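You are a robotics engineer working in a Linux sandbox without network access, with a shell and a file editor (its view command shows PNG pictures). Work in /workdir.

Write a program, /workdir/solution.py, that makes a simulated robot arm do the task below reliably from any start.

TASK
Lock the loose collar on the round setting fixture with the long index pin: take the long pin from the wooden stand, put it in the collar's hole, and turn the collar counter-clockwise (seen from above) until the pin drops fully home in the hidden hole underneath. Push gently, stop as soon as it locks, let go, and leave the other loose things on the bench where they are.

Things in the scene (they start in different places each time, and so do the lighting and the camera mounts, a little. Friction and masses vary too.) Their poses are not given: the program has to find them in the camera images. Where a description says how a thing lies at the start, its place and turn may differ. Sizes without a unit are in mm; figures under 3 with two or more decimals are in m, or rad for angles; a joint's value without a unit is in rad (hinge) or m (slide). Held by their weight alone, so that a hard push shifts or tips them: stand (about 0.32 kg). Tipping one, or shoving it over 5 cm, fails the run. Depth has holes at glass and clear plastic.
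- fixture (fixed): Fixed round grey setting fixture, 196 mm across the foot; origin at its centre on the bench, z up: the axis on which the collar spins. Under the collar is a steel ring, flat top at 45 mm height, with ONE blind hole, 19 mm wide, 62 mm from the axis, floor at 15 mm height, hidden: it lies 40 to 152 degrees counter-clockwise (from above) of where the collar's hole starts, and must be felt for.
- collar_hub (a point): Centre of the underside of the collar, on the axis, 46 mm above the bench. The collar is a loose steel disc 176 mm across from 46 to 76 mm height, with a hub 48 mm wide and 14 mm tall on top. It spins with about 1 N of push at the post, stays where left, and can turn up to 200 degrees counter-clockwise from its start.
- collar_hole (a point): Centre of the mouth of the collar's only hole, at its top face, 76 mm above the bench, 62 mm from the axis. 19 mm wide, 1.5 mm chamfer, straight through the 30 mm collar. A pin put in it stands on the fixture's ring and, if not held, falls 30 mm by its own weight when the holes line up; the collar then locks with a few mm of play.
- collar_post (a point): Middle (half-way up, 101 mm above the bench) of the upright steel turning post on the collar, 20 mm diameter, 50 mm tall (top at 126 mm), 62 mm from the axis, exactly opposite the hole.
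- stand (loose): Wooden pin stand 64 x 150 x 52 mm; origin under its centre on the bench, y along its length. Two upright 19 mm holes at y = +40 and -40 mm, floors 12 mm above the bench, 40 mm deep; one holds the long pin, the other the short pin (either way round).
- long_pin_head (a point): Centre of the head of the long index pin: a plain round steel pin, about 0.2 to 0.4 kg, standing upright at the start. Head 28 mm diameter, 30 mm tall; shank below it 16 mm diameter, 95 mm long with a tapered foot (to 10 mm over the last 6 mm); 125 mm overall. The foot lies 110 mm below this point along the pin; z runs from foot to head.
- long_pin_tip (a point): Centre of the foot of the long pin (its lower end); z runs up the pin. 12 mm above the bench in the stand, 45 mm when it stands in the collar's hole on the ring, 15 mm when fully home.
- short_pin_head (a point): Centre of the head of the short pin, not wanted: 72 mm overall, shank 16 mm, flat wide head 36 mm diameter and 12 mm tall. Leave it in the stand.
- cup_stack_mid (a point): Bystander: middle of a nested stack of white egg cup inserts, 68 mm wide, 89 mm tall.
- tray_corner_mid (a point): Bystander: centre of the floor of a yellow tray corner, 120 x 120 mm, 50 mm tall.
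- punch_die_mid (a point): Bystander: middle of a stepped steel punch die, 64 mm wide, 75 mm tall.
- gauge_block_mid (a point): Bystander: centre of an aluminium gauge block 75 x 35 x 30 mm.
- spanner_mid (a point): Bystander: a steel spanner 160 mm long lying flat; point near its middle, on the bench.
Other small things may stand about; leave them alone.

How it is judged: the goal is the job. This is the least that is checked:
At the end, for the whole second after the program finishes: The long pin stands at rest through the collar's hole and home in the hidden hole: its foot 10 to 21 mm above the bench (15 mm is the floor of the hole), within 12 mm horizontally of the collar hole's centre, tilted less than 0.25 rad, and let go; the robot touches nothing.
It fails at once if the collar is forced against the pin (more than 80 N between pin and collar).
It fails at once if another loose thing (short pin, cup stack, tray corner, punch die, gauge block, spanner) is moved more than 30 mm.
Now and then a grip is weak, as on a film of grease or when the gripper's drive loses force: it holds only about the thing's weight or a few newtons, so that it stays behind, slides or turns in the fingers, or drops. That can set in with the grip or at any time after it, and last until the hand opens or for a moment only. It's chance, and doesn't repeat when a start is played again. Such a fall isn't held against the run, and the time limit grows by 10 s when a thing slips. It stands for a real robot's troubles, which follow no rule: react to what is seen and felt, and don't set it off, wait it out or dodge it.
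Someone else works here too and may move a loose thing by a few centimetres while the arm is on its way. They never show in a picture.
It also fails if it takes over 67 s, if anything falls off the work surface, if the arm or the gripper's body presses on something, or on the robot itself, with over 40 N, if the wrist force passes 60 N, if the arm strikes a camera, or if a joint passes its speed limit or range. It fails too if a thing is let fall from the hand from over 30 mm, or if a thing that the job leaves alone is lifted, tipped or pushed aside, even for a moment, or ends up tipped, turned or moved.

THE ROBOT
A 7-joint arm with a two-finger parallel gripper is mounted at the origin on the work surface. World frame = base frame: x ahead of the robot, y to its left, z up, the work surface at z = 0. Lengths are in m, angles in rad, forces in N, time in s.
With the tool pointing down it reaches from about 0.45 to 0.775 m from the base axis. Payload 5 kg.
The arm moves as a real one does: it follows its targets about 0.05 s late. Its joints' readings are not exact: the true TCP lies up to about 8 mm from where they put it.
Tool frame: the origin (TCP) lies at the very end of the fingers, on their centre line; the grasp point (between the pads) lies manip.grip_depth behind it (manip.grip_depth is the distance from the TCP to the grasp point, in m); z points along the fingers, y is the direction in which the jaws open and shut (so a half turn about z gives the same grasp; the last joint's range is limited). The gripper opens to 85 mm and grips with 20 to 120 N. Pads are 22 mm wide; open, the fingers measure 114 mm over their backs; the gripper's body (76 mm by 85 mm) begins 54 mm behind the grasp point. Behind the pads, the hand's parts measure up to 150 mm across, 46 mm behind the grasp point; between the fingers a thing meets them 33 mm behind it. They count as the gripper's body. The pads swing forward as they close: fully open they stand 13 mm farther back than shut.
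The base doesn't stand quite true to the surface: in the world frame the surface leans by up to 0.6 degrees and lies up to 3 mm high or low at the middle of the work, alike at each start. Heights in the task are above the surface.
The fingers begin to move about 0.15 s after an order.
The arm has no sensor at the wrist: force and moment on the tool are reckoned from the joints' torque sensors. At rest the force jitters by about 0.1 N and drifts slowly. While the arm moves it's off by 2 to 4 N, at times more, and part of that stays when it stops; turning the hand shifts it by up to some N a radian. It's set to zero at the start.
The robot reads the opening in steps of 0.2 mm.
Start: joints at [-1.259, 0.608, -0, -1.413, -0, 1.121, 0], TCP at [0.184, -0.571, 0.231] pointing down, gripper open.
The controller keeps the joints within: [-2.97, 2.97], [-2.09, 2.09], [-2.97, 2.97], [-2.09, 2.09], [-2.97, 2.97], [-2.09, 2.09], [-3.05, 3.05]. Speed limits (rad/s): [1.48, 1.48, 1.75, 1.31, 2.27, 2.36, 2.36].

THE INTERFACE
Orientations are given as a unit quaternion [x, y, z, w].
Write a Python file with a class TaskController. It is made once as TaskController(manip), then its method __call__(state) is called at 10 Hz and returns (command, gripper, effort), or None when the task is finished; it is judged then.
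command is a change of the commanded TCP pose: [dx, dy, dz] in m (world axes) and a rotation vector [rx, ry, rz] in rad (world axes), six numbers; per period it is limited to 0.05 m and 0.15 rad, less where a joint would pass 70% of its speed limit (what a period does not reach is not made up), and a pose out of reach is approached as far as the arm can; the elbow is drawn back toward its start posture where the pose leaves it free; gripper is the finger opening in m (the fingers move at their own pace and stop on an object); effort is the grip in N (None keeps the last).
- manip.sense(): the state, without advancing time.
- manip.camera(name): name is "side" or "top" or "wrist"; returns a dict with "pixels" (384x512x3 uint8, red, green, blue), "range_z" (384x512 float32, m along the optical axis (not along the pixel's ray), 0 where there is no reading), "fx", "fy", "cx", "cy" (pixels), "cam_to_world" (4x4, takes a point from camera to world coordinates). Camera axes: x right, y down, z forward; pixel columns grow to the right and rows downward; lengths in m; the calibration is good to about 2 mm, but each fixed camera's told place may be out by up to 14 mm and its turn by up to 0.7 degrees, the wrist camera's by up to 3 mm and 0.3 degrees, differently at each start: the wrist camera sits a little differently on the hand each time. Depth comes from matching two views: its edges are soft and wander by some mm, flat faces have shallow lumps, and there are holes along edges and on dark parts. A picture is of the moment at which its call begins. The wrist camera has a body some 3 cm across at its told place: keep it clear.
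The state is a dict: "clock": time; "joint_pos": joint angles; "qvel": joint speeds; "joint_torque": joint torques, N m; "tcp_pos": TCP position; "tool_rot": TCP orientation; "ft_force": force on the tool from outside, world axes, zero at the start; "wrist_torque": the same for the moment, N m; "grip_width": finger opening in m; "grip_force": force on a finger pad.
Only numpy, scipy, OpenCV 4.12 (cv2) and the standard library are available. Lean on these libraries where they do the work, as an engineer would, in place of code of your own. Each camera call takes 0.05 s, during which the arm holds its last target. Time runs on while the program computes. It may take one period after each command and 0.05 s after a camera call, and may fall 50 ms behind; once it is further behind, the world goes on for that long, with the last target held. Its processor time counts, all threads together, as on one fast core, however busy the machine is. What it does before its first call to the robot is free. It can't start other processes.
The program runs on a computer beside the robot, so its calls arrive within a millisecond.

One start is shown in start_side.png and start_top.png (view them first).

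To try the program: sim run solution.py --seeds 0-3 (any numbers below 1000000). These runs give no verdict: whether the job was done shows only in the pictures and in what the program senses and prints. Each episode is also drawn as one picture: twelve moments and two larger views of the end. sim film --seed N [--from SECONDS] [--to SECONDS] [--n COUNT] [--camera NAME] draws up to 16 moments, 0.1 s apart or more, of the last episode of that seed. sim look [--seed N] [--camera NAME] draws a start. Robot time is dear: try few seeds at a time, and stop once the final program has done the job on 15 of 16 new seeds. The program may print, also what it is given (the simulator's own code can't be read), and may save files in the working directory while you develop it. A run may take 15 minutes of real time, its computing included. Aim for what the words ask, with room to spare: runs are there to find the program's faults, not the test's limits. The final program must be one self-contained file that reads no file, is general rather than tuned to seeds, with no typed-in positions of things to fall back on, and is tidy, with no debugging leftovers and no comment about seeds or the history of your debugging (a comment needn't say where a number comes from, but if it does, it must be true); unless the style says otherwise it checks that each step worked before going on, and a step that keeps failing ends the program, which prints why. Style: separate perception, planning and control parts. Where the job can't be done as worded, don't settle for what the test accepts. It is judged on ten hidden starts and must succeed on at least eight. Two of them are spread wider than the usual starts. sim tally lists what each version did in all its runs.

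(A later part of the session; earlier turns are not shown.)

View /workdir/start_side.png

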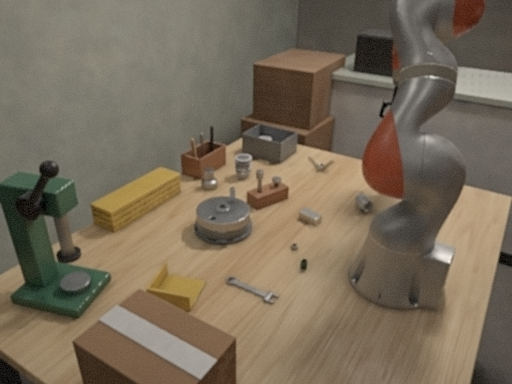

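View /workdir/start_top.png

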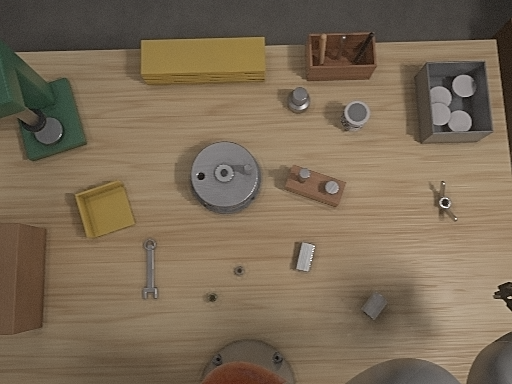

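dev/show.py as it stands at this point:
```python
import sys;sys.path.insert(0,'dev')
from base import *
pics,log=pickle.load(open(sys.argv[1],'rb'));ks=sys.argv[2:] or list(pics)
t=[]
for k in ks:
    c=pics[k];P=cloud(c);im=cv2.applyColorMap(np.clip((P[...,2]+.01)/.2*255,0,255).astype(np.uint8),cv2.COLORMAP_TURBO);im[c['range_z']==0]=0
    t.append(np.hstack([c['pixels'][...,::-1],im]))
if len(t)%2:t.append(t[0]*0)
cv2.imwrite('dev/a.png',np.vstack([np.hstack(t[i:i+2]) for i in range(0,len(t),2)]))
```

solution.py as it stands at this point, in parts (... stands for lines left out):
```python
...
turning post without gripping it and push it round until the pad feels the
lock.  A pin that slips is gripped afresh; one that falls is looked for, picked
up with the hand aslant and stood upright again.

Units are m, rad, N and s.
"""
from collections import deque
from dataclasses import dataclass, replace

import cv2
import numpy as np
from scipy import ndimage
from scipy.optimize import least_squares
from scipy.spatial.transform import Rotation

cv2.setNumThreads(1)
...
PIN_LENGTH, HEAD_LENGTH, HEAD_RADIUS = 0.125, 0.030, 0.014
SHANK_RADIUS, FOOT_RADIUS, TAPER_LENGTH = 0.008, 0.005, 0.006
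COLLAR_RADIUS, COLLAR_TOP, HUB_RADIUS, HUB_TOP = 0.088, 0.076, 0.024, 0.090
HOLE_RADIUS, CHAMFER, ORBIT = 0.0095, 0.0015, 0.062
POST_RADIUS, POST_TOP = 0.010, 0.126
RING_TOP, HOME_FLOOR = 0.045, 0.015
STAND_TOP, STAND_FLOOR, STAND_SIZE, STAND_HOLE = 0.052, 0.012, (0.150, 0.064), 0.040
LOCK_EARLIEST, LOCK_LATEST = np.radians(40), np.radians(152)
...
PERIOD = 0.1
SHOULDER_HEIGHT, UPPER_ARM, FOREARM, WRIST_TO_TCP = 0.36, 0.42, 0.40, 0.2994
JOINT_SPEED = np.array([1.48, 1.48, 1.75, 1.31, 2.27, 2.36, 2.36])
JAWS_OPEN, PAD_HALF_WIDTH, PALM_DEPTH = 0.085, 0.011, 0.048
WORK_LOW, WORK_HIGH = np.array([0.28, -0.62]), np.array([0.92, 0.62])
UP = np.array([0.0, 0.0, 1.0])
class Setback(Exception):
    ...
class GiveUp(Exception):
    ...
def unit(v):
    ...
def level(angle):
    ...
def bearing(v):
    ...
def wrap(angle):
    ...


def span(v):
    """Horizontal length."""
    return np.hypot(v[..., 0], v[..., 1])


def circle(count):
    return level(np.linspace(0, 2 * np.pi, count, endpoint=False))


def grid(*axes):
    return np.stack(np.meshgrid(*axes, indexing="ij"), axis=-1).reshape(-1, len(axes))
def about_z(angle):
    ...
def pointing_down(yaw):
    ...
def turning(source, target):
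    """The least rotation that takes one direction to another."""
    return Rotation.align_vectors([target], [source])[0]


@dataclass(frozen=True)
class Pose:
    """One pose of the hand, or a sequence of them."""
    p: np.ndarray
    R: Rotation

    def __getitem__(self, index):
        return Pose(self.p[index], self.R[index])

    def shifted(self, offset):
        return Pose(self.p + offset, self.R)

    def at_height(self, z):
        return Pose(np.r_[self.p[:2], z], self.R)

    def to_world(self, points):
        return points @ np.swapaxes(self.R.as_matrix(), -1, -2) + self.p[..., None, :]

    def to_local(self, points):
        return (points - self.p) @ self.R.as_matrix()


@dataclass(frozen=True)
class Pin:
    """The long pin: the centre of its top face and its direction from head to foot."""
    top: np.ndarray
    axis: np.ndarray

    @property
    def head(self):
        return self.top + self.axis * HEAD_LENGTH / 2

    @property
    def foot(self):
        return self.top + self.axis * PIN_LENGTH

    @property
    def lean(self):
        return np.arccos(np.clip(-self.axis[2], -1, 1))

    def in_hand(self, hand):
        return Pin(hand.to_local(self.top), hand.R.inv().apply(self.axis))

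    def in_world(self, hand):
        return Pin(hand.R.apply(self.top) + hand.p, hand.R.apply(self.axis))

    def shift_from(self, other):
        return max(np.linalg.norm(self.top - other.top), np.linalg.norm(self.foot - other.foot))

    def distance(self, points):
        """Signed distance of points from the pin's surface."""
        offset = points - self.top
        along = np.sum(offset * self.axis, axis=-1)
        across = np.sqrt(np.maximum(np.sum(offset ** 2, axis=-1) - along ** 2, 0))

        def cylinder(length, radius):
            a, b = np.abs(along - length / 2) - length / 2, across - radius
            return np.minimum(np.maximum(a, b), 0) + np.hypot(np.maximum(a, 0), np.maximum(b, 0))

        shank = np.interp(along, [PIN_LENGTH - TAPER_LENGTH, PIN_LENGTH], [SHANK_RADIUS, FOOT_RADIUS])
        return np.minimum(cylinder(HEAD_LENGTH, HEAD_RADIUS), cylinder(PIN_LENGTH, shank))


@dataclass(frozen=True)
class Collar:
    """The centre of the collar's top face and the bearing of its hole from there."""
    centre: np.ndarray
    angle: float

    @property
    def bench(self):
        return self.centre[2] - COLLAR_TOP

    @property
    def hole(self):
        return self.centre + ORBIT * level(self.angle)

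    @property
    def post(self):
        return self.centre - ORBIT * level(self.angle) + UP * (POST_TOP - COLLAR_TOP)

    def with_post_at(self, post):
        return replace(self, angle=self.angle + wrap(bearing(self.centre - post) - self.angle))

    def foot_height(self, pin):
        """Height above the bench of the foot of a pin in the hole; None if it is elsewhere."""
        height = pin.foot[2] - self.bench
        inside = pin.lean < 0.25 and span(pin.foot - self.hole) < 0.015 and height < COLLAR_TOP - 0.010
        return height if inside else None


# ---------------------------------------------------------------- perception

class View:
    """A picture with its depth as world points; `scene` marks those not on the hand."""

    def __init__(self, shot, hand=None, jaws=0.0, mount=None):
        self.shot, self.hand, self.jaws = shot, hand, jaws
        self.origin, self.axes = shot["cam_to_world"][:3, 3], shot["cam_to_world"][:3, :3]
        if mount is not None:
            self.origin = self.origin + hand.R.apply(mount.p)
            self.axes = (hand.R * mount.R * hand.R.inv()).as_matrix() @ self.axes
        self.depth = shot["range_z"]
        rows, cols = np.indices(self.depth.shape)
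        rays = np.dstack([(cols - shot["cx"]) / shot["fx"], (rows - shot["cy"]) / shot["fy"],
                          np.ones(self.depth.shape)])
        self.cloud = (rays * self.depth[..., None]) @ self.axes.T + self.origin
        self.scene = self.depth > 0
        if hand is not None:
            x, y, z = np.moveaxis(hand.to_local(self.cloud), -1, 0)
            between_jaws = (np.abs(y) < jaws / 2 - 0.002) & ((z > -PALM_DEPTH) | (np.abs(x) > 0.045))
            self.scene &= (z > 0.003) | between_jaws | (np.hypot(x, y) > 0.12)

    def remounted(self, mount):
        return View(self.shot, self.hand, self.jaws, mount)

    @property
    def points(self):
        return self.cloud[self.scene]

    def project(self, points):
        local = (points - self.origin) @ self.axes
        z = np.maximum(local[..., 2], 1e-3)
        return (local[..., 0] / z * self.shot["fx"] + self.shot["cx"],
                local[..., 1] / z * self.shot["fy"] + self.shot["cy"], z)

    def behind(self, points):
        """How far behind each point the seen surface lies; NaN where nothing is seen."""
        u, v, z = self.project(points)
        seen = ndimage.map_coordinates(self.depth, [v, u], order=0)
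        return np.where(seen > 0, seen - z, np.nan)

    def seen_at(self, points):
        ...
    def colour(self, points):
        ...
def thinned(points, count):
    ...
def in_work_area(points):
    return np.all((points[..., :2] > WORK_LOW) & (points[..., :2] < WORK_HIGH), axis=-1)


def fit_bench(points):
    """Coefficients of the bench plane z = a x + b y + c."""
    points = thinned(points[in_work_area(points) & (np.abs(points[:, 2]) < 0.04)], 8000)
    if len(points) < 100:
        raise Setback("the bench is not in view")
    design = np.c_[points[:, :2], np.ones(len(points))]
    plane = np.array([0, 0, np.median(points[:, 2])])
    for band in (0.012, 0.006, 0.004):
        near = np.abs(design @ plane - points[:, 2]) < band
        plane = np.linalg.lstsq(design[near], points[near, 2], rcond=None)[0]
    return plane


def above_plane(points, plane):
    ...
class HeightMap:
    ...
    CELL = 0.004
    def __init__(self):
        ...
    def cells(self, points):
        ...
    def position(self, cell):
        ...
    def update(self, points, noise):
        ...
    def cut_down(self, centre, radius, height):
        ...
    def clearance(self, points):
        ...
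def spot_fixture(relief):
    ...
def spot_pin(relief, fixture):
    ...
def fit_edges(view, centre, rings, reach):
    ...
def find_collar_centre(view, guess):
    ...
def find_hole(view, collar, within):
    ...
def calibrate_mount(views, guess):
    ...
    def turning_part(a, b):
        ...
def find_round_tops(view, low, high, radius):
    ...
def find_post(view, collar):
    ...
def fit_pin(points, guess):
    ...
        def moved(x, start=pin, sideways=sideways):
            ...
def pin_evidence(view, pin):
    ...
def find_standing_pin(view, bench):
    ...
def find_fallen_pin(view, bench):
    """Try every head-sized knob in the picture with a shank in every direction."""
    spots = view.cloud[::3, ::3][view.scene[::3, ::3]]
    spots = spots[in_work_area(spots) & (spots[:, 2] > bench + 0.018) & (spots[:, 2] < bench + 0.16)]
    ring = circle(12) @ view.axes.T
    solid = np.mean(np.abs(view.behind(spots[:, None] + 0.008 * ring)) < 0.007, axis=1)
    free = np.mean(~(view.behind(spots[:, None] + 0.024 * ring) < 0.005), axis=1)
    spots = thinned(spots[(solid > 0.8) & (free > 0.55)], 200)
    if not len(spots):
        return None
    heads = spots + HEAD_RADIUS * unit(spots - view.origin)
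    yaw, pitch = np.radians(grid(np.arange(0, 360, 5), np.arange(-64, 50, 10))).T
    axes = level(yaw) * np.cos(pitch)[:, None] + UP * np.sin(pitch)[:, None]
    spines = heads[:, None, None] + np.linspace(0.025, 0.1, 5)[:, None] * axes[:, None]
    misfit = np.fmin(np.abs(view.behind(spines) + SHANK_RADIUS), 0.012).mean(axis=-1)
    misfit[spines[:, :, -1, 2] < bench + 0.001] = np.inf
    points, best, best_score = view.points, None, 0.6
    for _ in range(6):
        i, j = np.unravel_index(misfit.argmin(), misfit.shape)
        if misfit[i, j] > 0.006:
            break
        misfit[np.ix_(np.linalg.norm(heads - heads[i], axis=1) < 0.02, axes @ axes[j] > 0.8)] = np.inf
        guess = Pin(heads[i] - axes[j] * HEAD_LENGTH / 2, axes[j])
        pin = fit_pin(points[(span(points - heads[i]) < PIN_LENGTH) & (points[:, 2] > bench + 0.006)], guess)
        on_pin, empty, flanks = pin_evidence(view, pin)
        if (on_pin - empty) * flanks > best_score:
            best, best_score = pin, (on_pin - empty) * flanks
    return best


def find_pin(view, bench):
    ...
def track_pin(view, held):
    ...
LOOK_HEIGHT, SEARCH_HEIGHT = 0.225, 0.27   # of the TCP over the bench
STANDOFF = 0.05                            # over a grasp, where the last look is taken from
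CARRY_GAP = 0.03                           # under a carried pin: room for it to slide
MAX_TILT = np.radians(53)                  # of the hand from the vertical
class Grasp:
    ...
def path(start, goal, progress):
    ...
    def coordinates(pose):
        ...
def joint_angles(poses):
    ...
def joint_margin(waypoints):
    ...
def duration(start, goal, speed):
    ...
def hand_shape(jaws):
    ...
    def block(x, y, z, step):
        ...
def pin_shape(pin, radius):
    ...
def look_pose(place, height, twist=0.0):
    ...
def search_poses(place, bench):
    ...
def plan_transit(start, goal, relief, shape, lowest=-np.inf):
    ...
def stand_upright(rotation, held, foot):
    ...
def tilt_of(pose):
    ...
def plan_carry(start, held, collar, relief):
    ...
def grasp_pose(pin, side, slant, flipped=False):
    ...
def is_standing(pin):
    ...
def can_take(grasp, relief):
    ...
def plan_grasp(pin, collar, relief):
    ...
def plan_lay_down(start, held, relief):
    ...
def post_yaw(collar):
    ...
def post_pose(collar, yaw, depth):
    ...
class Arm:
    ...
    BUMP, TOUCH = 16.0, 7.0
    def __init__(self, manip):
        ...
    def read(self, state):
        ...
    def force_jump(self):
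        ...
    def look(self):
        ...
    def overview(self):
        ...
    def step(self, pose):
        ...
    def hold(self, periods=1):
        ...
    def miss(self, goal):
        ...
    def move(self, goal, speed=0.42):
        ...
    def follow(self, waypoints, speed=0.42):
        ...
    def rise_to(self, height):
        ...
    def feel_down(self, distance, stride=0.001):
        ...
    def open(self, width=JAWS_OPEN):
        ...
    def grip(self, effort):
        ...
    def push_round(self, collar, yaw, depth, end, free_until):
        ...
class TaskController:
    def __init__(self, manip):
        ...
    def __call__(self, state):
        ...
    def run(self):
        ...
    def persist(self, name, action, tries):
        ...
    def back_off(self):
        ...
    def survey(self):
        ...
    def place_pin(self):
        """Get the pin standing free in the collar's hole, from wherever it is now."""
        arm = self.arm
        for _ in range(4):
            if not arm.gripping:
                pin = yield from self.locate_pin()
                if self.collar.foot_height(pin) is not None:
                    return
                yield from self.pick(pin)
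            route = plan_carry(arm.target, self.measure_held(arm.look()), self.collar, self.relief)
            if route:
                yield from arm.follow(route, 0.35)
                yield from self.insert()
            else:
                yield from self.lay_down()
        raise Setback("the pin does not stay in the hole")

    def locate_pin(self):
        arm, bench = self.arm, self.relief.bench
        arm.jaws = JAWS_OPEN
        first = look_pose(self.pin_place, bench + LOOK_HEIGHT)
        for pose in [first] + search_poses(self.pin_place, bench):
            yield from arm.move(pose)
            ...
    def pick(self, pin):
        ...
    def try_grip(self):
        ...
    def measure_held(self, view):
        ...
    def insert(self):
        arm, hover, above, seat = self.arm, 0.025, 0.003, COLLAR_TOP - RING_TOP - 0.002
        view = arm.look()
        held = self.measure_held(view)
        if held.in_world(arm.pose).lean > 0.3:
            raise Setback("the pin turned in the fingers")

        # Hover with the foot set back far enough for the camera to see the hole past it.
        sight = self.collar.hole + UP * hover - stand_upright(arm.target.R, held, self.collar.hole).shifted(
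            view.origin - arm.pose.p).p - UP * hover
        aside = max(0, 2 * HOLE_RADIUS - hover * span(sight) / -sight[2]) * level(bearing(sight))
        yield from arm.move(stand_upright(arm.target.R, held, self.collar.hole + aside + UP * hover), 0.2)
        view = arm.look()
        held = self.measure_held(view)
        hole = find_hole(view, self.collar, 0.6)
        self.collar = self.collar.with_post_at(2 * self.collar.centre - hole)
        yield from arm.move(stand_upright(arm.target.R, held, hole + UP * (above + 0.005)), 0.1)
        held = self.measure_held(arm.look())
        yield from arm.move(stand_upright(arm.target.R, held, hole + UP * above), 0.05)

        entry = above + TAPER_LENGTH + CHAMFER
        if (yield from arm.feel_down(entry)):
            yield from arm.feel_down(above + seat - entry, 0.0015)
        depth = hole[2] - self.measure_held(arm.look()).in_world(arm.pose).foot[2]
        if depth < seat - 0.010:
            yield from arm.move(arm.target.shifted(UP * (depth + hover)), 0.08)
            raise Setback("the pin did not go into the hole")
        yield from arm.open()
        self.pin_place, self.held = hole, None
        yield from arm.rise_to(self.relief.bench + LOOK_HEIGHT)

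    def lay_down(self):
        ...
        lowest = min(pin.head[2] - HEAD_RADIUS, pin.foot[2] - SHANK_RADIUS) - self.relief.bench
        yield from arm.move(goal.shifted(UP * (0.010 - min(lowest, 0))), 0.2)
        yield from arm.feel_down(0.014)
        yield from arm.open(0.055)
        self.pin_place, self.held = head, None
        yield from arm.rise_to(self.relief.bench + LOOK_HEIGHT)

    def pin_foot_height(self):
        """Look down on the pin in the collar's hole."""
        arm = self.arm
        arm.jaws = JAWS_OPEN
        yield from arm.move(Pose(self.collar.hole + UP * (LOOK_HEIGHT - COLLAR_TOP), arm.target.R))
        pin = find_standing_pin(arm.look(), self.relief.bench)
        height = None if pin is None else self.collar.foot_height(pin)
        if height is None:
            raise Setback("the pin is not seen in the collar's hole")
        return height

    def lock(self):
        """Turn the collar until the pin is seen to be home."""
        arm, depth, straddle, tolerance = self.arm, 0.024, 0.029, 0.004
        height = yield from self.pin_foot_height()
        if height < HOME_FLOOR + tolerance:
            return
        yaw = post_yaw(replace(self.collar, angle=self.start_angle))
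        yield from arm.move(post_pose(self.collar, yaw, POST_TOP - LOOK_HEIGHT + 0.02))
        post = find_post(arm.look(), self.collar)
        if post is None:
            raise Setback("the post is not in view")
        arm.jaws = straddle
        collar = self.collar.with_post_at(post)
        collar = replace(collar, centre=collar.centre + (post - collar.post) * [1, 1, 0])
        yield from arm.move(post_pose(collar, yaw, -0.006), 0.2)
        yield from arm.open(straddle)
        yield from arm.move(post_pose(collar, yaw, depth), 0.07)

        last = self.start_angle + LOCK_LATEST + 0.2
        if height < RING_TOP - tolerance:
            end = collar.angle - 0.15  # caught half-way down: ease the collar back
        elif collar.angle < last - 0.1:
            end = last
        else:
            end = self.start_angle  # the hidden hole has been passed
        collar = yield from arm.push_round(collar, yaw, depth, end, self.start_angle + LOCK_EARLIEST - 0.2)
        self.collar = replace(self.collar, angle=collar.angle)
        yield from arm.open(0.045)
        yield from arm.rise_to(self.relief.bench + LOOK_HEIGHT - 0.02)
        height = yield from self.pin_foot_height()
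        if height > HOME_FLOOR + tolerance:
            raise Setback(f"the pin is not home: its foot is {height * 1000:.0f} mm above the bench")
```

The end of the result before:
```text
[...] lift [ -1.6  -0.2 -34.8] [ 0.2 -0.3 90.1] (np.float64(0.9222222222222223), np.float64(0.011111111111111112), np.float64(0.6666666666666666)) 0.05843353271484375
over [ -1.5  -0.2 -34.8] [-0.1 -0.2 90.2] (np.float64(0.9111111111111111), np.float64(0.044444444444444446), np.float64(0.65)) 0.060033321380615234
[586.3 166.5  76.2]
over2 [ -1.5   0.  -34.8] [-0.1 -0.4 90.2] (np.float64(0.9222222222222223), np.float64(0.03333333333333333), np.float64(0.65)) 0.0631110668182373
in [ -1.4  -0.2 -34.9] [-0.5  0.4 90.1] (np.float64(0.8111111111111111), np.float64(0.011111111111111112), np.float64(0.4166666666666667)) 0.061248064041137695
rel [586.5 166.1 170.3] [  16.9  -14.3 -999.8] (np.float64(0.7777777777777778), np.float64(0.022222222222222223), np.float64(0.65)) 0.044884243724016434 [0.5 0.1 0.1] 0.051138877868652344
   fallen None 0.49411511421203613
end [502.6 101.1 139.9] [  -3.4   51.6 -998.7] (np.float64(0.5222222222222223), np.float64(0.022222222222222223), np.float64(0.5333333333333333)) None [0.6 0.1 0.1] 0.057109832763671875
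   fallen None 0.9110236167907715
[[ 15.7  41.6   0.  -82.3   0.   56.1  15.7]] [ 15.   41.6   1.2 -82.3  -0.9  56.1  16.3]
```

```bash
cd /workdir; python3 - <<'E'
s=open('solution.py').read()
def rep(a,b):
    global s
    assert s.count(a)==1,a
    s=s.replace(a,b)
rep('''def circle(count):''','''def times(points, matrix):
    """points @ matrix as one flat product, which is much the quickest way."""
    return (points.reshape(-1, 3) @ matrix.astype(points.dtype)).reshape(points.shape)


def circle(count):''')
rep("return (points - self.p) @ self.R.as_matrix()","return times(points - self.p, self.R.as_matrix())")
rep("self.cloud = (rays * self.depth[..., None]) @ self.axes.T + self.origin","self.cloud = times(rays * self.depth[..., None], self.axes.T) + self.origin")
rep("local = (points - self.origin) @ self.axes","local = times(points - self.origin, self.axes)")
rep('''    @property
    def points(self):''','''    @cached_property
    def points(self):''')
rep("from dataclasses import dataclass, replace\n","from dataclasses import dataclass, replace\nfrom functools import cached_property\n")
rep('''        seen = ndimage.map_coordinates(self.depth, [v, u], order=0)
''','''        padded = np.pad(self.depth, 1)
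        seen = padded[np.clip(v + 1.5, 0, padded.shape[0] - 1).astype(int),
                      np.clip(u + 1.5, 0, padded.shape[1] - 1).astype(int)]
''')
rep('''    return np.all((points[..., :2] > WORK_LOW) & (points[..., :2] < WORK_HIGH), axis=-1)''',
'''    x, y = points[..., 0], points[..., 1]
    return (x > WORK_LOW[0]) & (x < WORK_HIGH[0]) & (y > WORK_LOW[1]) & (y < WORK_HIGH[1])''')
rep('''    points = thinned(points[in_work_area(points) & (np.abs(points[:, 2]) < 0.04)], 8000)
''','''    points = thinned(points, 20000)
    points = points[in_work_area(points) & (np.abs(points[:, 2]) < 0.04)]
''')
rep("(free > 0.55)], 200)","(free > 0.55)], 120)")
rep("np.arange(0, 360, 5), np.arange(-64, 50, 10)","np.arange(0, 360, 6), np.arange(-64, 50, 10)")
rep("np.linspace(0.025, 0.1, 5)","np.linspace(0.028, 0.1, 4)")
rep('''        sight = self.collar.hole + UP * hover - stand_upright(arm.target.R, held, self.collar.hole).shifted(
            view.origin - arm.pose.p).p - UP * hover
''','''        sight = held.in_world(arm.pose).foot - UP * hover - view.origin
''')
open('solution.py','w').write(s)
E
cat > dev/harness.py <<'E'


# ---- dev harness
import pickle, os, time
_T = TaskController
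class TaskController(_T):
    def __init__(s, m):
        super().__init__(m); s.log=[]; s.pics={}; s.t=0; s.m=m
        look=s.arm.look
        def lk():
            v=look(); s.pics[f'{s.t:.1f}_{len(s.pics)}']=dict(v.shot,st=m.sense(),mount=None if s.arm.mount is None else (s.arm.mount.p,s.arm.mount.R.as_quat())); return v
        s.arm.look=lk
        s.phase=''; s.line=[]
        for n in ('survey','locate_pin','pick','try_grip','insert','lay_down','lock','pin_foot_height','back_off'):
            def mk(n,f):
                def g(*a):
                    s.phase=n; s.line.append(f'{n}@{s.t:.1f}')
                    r=yield from f(*a)
                    if n=='pin_foot_height': s.line.append(f'[{r*1e3:.1f}]')
                    if n=='locate_pin': s.line.append(f'[{np.round(r.head*1e3)} {np.round(r.axis,2)}]')
                    if n=='try_grip': s.phase='carry'
                    return r
                return g
            setattr(s,n,mk(n,getattr(s,n)))
    def hack(s,r): return r
    def __call__(s, st):
        s.t=st['clock']; s.log.append(dict(st,phase=s.phase))
        r=s.hack(super().__call__(st))
        if r is None:
            name=f'run_{int(time.time()*1000)%10**8}'
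            print(' '.join(s.line)); 
            if s.collar: print(name,'centre',np.round(s.collar.centre*1e3),'start',round(np.degrees(s.start_angle)),'turned',round(np.degrees(s.collar.angle-s.start_angle)),'maxpad',max([l['grip_force'] for l in s.log if l['phase']=='pin_foot_height']+[0]))
            pickle.dump((s.pics,s.log),open(f'/workdir/dev/{name}.pkl','wb'))
        return r
E
cat > dev/go.sh <<'E'
#!/bin/bash
cd /workdir; cat solution.py dev/harness.py $2 > dev/test.py; sim run dev/test.py --seeds $1
E
chmod +x dev/go.sh; OMP_NUM_THREADS=1 python3 dev/t4.py | grep -E "fallen|^p._"; dev/go.sh 1-3
```

```text
p1_0 [ 2.9 -2.3  0. ] [-5.4  1.4  0. ] 0.41013383865356445
   fallen None 0.8908166885375977
   fallen None 0.28904056549072266
p1_1 [2.5 0.7 0. ] [-2.4  2.3  0. ] 0.1291186809539795
   fallen None 0.3086543083190918
   fallen None 0.275266170501709
p2_1 [ 2.9 -2.3  0. ] [-6.3  1.5  0. ] 0.7161638736724854
   fallen None 0.3304924964904785
   fallen None 0.3670787811279297
   fallen None 0.3585493564605713
seed 1: ran (35.15 s, 1.2 s of it while the program computed)
  peaks (forces smoothed over 0.04 s; joint_speed as a share of its limit): {'wrist_N': 9.89, 'joint_speed': 0.51}
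  printed:
    Done: the pin is home and the collar is locked.
    survey@0.0 locate_pin@6.3 [[ 400. -167.  123.] [ 0.02 -0.02 -1.  ]] pick@8.3 try_grip@11.3 insert@15.2 locate_pin@20.9 [[430. 260. 154.] [ 0.03 -0.02 -1.  ]] lock@21.2 pin_foot_height@21.2 [44.4] pin_foot_height@32.8 [14.8]
    run_17075920 centre [465. 205.  75.] start 120 turned 93 maxpad 5.570044666528702
seed 2: ran (33.26 s, 1.41 s of it while the program computed)
  peaks (forces smoothed over 0.04 s; joint_speed as a share of its limit): {'wrist_N': 6.5, 'joint_speed': 0.49}
  printed:
    Done: the pin is home and the collar is locked.
    survey@0.0 locate_pin@5.9 [[ 624. -258.  124.] [ 0.01 -0.01 -1.  ]] pick@7.6 try_grip@10.4 insert@14.1 locate_pin@19.8 [[684. 121. 155.] [ 0.02 -0.01 -1.  ]] lock@20.1 pin_foot_height@20.1 [44.8] pin_foot_height@30.9 [14.5]
    run_17069849 centre [658.  63.  76.] start 64 turned 71 maxpad 3.4745588153600693
seed 3: ran (37.02 s, 0.92 s of it while the program computed)
  peaks (forces smoothed over 0.04 s; joint_speed as a share of its limit): {'wrist_N': 6.52, 'joint_speed': 0.49}
  printed:
    Setback in putting the pin in the collar: the pin slipped in the fingers
    Done: the pin is home and the collar is locked.
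    survey@0.0 locate_pin@5.7 [[ 396. -228.  125.] [ 0.02 -0.03 -1.  ]] pick@7.3 try_grip@10.2 back_off@11.3 locate_pin@12.4 [[ 396. -227.  125.] [ 0.01 -0.01 -1.  ]] pick@12.7 try_grip@15.6 insert@19.0 locate_pin@24.5 [[601.  41. 157.] [ 0.01 -0.02 -1.  ]] lock@24.8 pin_foot_height@24.8 [44.3] pin_foot_height@34.4 [14.5]
    run_17087926 centre [619. -21.  78.] start 104 turned 68 maxpad 3.7300555408000946
seed 1 drawn, picture: /workdir/pics/film_15_1.png
seed 2 drawn, picture: /workdir/pics/film_15_2.png
seed 3 drawn, picture: /workdir/pics/film_15_3.png
3 run
```

View /workdir/pics/film_15_3.png

```bash
cd /workdir; cat > dev/lg.py <<'E'
import sys,pickle,numpy as np
from scipy.spatial.transform import Rotation as R
np.set_printoptions(precision=1,suppress=True,linewidth=200)
pics,log=pickle.load(open(f'dev/run_{sys.argv[1]}.pkl','rb'));print(list(pics))
for l in log[::int(sys.argv[4]) if len(sys.argv)>4 else 1]:
    if float(sys.argv[2])<=l['clock']<=float(sys.argv[3]): print(f"{l['clock']:.2f}",l['phase'],l['tcp_pos']*1e3,l['ft_force'],round(l['grip_force'],1),round(l['grip_width']*1e3,1),np.round(np.degrees(l['joint_pos'])))
E
python3 dev/lg.py 17087926 9.3 12.5;python3 dev/show.py dev/run_17087926.pkl
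```

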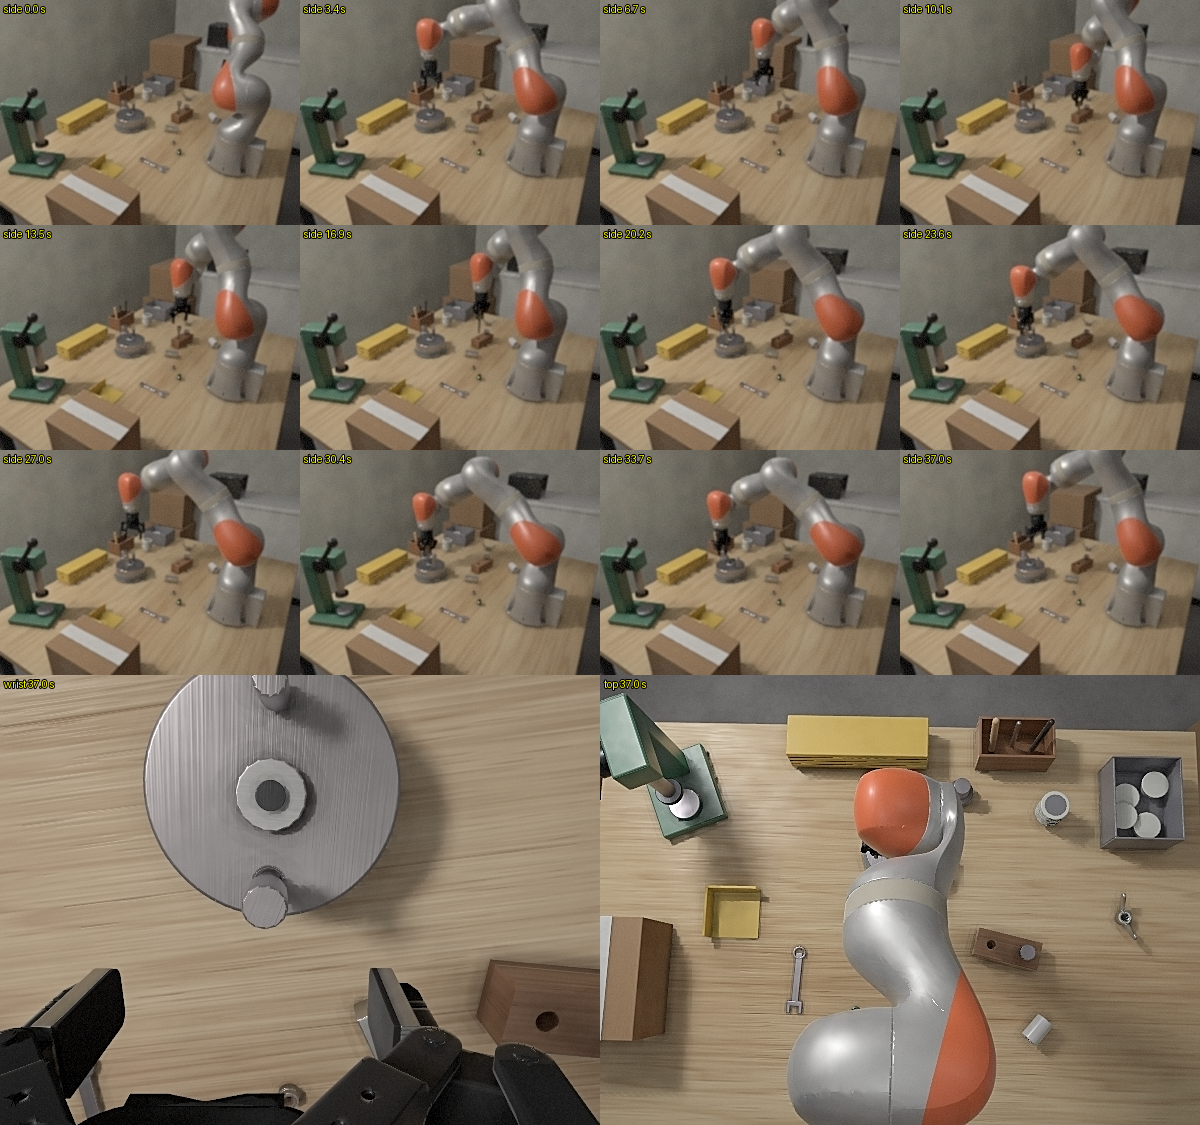

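```text
['3.7_0', '5.7_1', '7.3_2', '8.1_3', '9.4_4', '10.2_5', '10.9_6', '12.7_7', '13.5_8', '14.8_9', '15.6_10', '16.3_11', '16.3_12', '19.0_13', '19.6_14', '20.1_15', '23.1_16', '24.8_17', '25.2_18', '26.9_19', '35.6_20']
9.38 pick [ 396.3 -228.2  104.5] [-1.6  0.1 -1.9] 0.0 85.1 [ -24.   30.   -7. -113.    5.   36.   -4.]
9.61 pick [ 396.4 -228.2  104.6] [-1.6 -0.1 -1.3] 0.0 85.1 [ -24.   30.   -7. -113.    5.   36.   -4.]
9.71 pick [ 396.4 -228.2  104.6] [-1.5 -0.1 -1.2] 0.0 79.5 [ -24.   30.   -7. -113.    5.   36.   -4.]
9.81 pick [ 396.4 -228.2  104.6] [-1.5 -0.1 -1.4] 0.0 65.9 [ -24.   30.   -7. -113.    5.   36.   -4.]
9.91 pick [ 396.4 -228.2  104.6] [-1.5 -0.  -1.2] 0.0 51.0 [ -24.   30.   -7. -113.    5.   36.   -4.]
10.01 pick [ 396.4 -228.2  104.6] [-1.4 -0.1 -1.3] 0.0 35.7 [ -24.   30.   -7. -113.    5.   36.   -4.]
10.11 pick [ 396.5 -228.2  104.7] [-0.9  0.7  3.9] 44.9 27.0 [ -24.   30.   -7. -113.    5.   36.   -4.]
10.21 pick [ 396.5 -228.2  104.7] [-1.1  0.6  4. ] 44.9 27.0 [ -24.   30.   -7. -113.    5.   36.   -4.]
10.44 try_grip [ 396.4 -228.2  105.8] [-2.7 -0.1 -2.1] 11.0 27.7 [ -24.   30.   -7. -113.    5.   37.   -4.]
10.54 try_grip [ 396.3 -228.2  109.9] [-0.4 -0.  -2.2] 10.0 27.7 [ -24.   30.   -7. -113.    5.   37.   -4.]
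10.64 try_grip [ 396.4 -228.2  116. ] [-0.8 -0.3 -2.6] 8.2 27.7 [ -24.   29.   -7. -112.    5.   38.   -4.]
10.74 try_grip [ 396.4 -228.2  122. ] [-0.5 -0.9 -2.3] 8.7 27.5 [ -24.   28.   -7. -112.    5.   39.   -4.]
10.84 try_grip [ 396.5 -228.2  125.7] [-1.4 -0.  -1.6] 10.8 27.3 [ -24.   28.   -7. -112.    5.   39.   -4.]
10.94 try_grip [ 396.5 -228.2  126.7] [-1.  -0.1 -1.5] 10.8 27.3 [ -24.   28.   -7. -112.    5.   39.   -4.]
11.09 try_grip [ 396.4 -228.2  126.6] [-1.   0.  -0.2] 10.9 27.3 [ -24.   28.   -7. -112.    5.   39.   -4.]
11.19 try_grip [ 396.4 -228.2  126.6] [-1.   0.3 -1. ] 0.0 33.3 [ -24.   28.   -7. -112.    5.   39.   -4.]
11.29 try_grip [ 396.4 -228.2  126.6] [-1.1  0.1 -1. ] 0.0 48.0 [ -24.   28.   -7. -112.    5.   39.   -4.]
11.39 back_off [ 396.4 -228.2  126.6] [-1.1 -0.1 -1.1] 0.0 50.0 [ -24.   28.   -7. -112.    5.   39.   -4.]
11.49 back_off [ 396.4 -228.2  126.6] [-1.2 -0.1 -1.2] 0.0 50.0 [ -24.   28.   -7. -112.    5.   39.   -4.]
11.59 back_off [ 396.3 -228.2  129. ] [-1.6 -0.5 -1.8] 0.0 50.0 [ -24.   28.   -7. -112.    5.   40.   -4.]
11.69 back_off [ 396.3 -228.1  137.3] [-0.6 -0.1 -2.4] 0.0 50.0 [ -24.   27.   -7. -112.    4.   41.   -4.]
11.79 back_off [ 396.4 -228.2  151.5] [-0.7 -0.8 -2.5] 0.0 50.0 [ -24.   25.   -7. -111.    4.   43.   -3.]
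11.89 back_off [ 396.5 -228.2  169.1] [-0.5  0.1 -2.6] 0.0 50.0 [ -23.   23.   -8. -111.    4.   45.   -3.]
11.99 back_off [ 396.5 -228.2  187.7] [-0.5 -0.  -1.7] 0.0 50.0 [ -23.   21.   -8. -110.    3.   48.   -3.]
12.09 back_off [ 396.5 -228.3  204.9] [-0.8  0.  -2.5] 0.0 50.0 [ -23.   20.   -8. -109.    3.   50.   -2.]
12.19 back_off [ 396.6 -228.3  218.4] [-1.3 -0.8 -1.3] 0.0 50.0 [ -23.   19.   -8. -108.    3.   52.   -2.]
12.29 back_off [ 396.6 -228.3  225.8] [-0.4 -0.3 -1.3] 0.0 50.0 [ -23.   18.   -7. -108.    2.   53.   -2.]
12.39 back_off [ 396.5 -228.3  227.6] [-1.2 -0.6 -0.9] 0.0 50.0 [ -24.   18.   -7. -108.    2.   54.   -2.]
12.49 locate_pin [ 396.4 -228.2  227.5] [-1.6  0.3 -2.1] 0.0 50.0 [ -24.   18.   -7. -108.    2.   54.   -2.]
```

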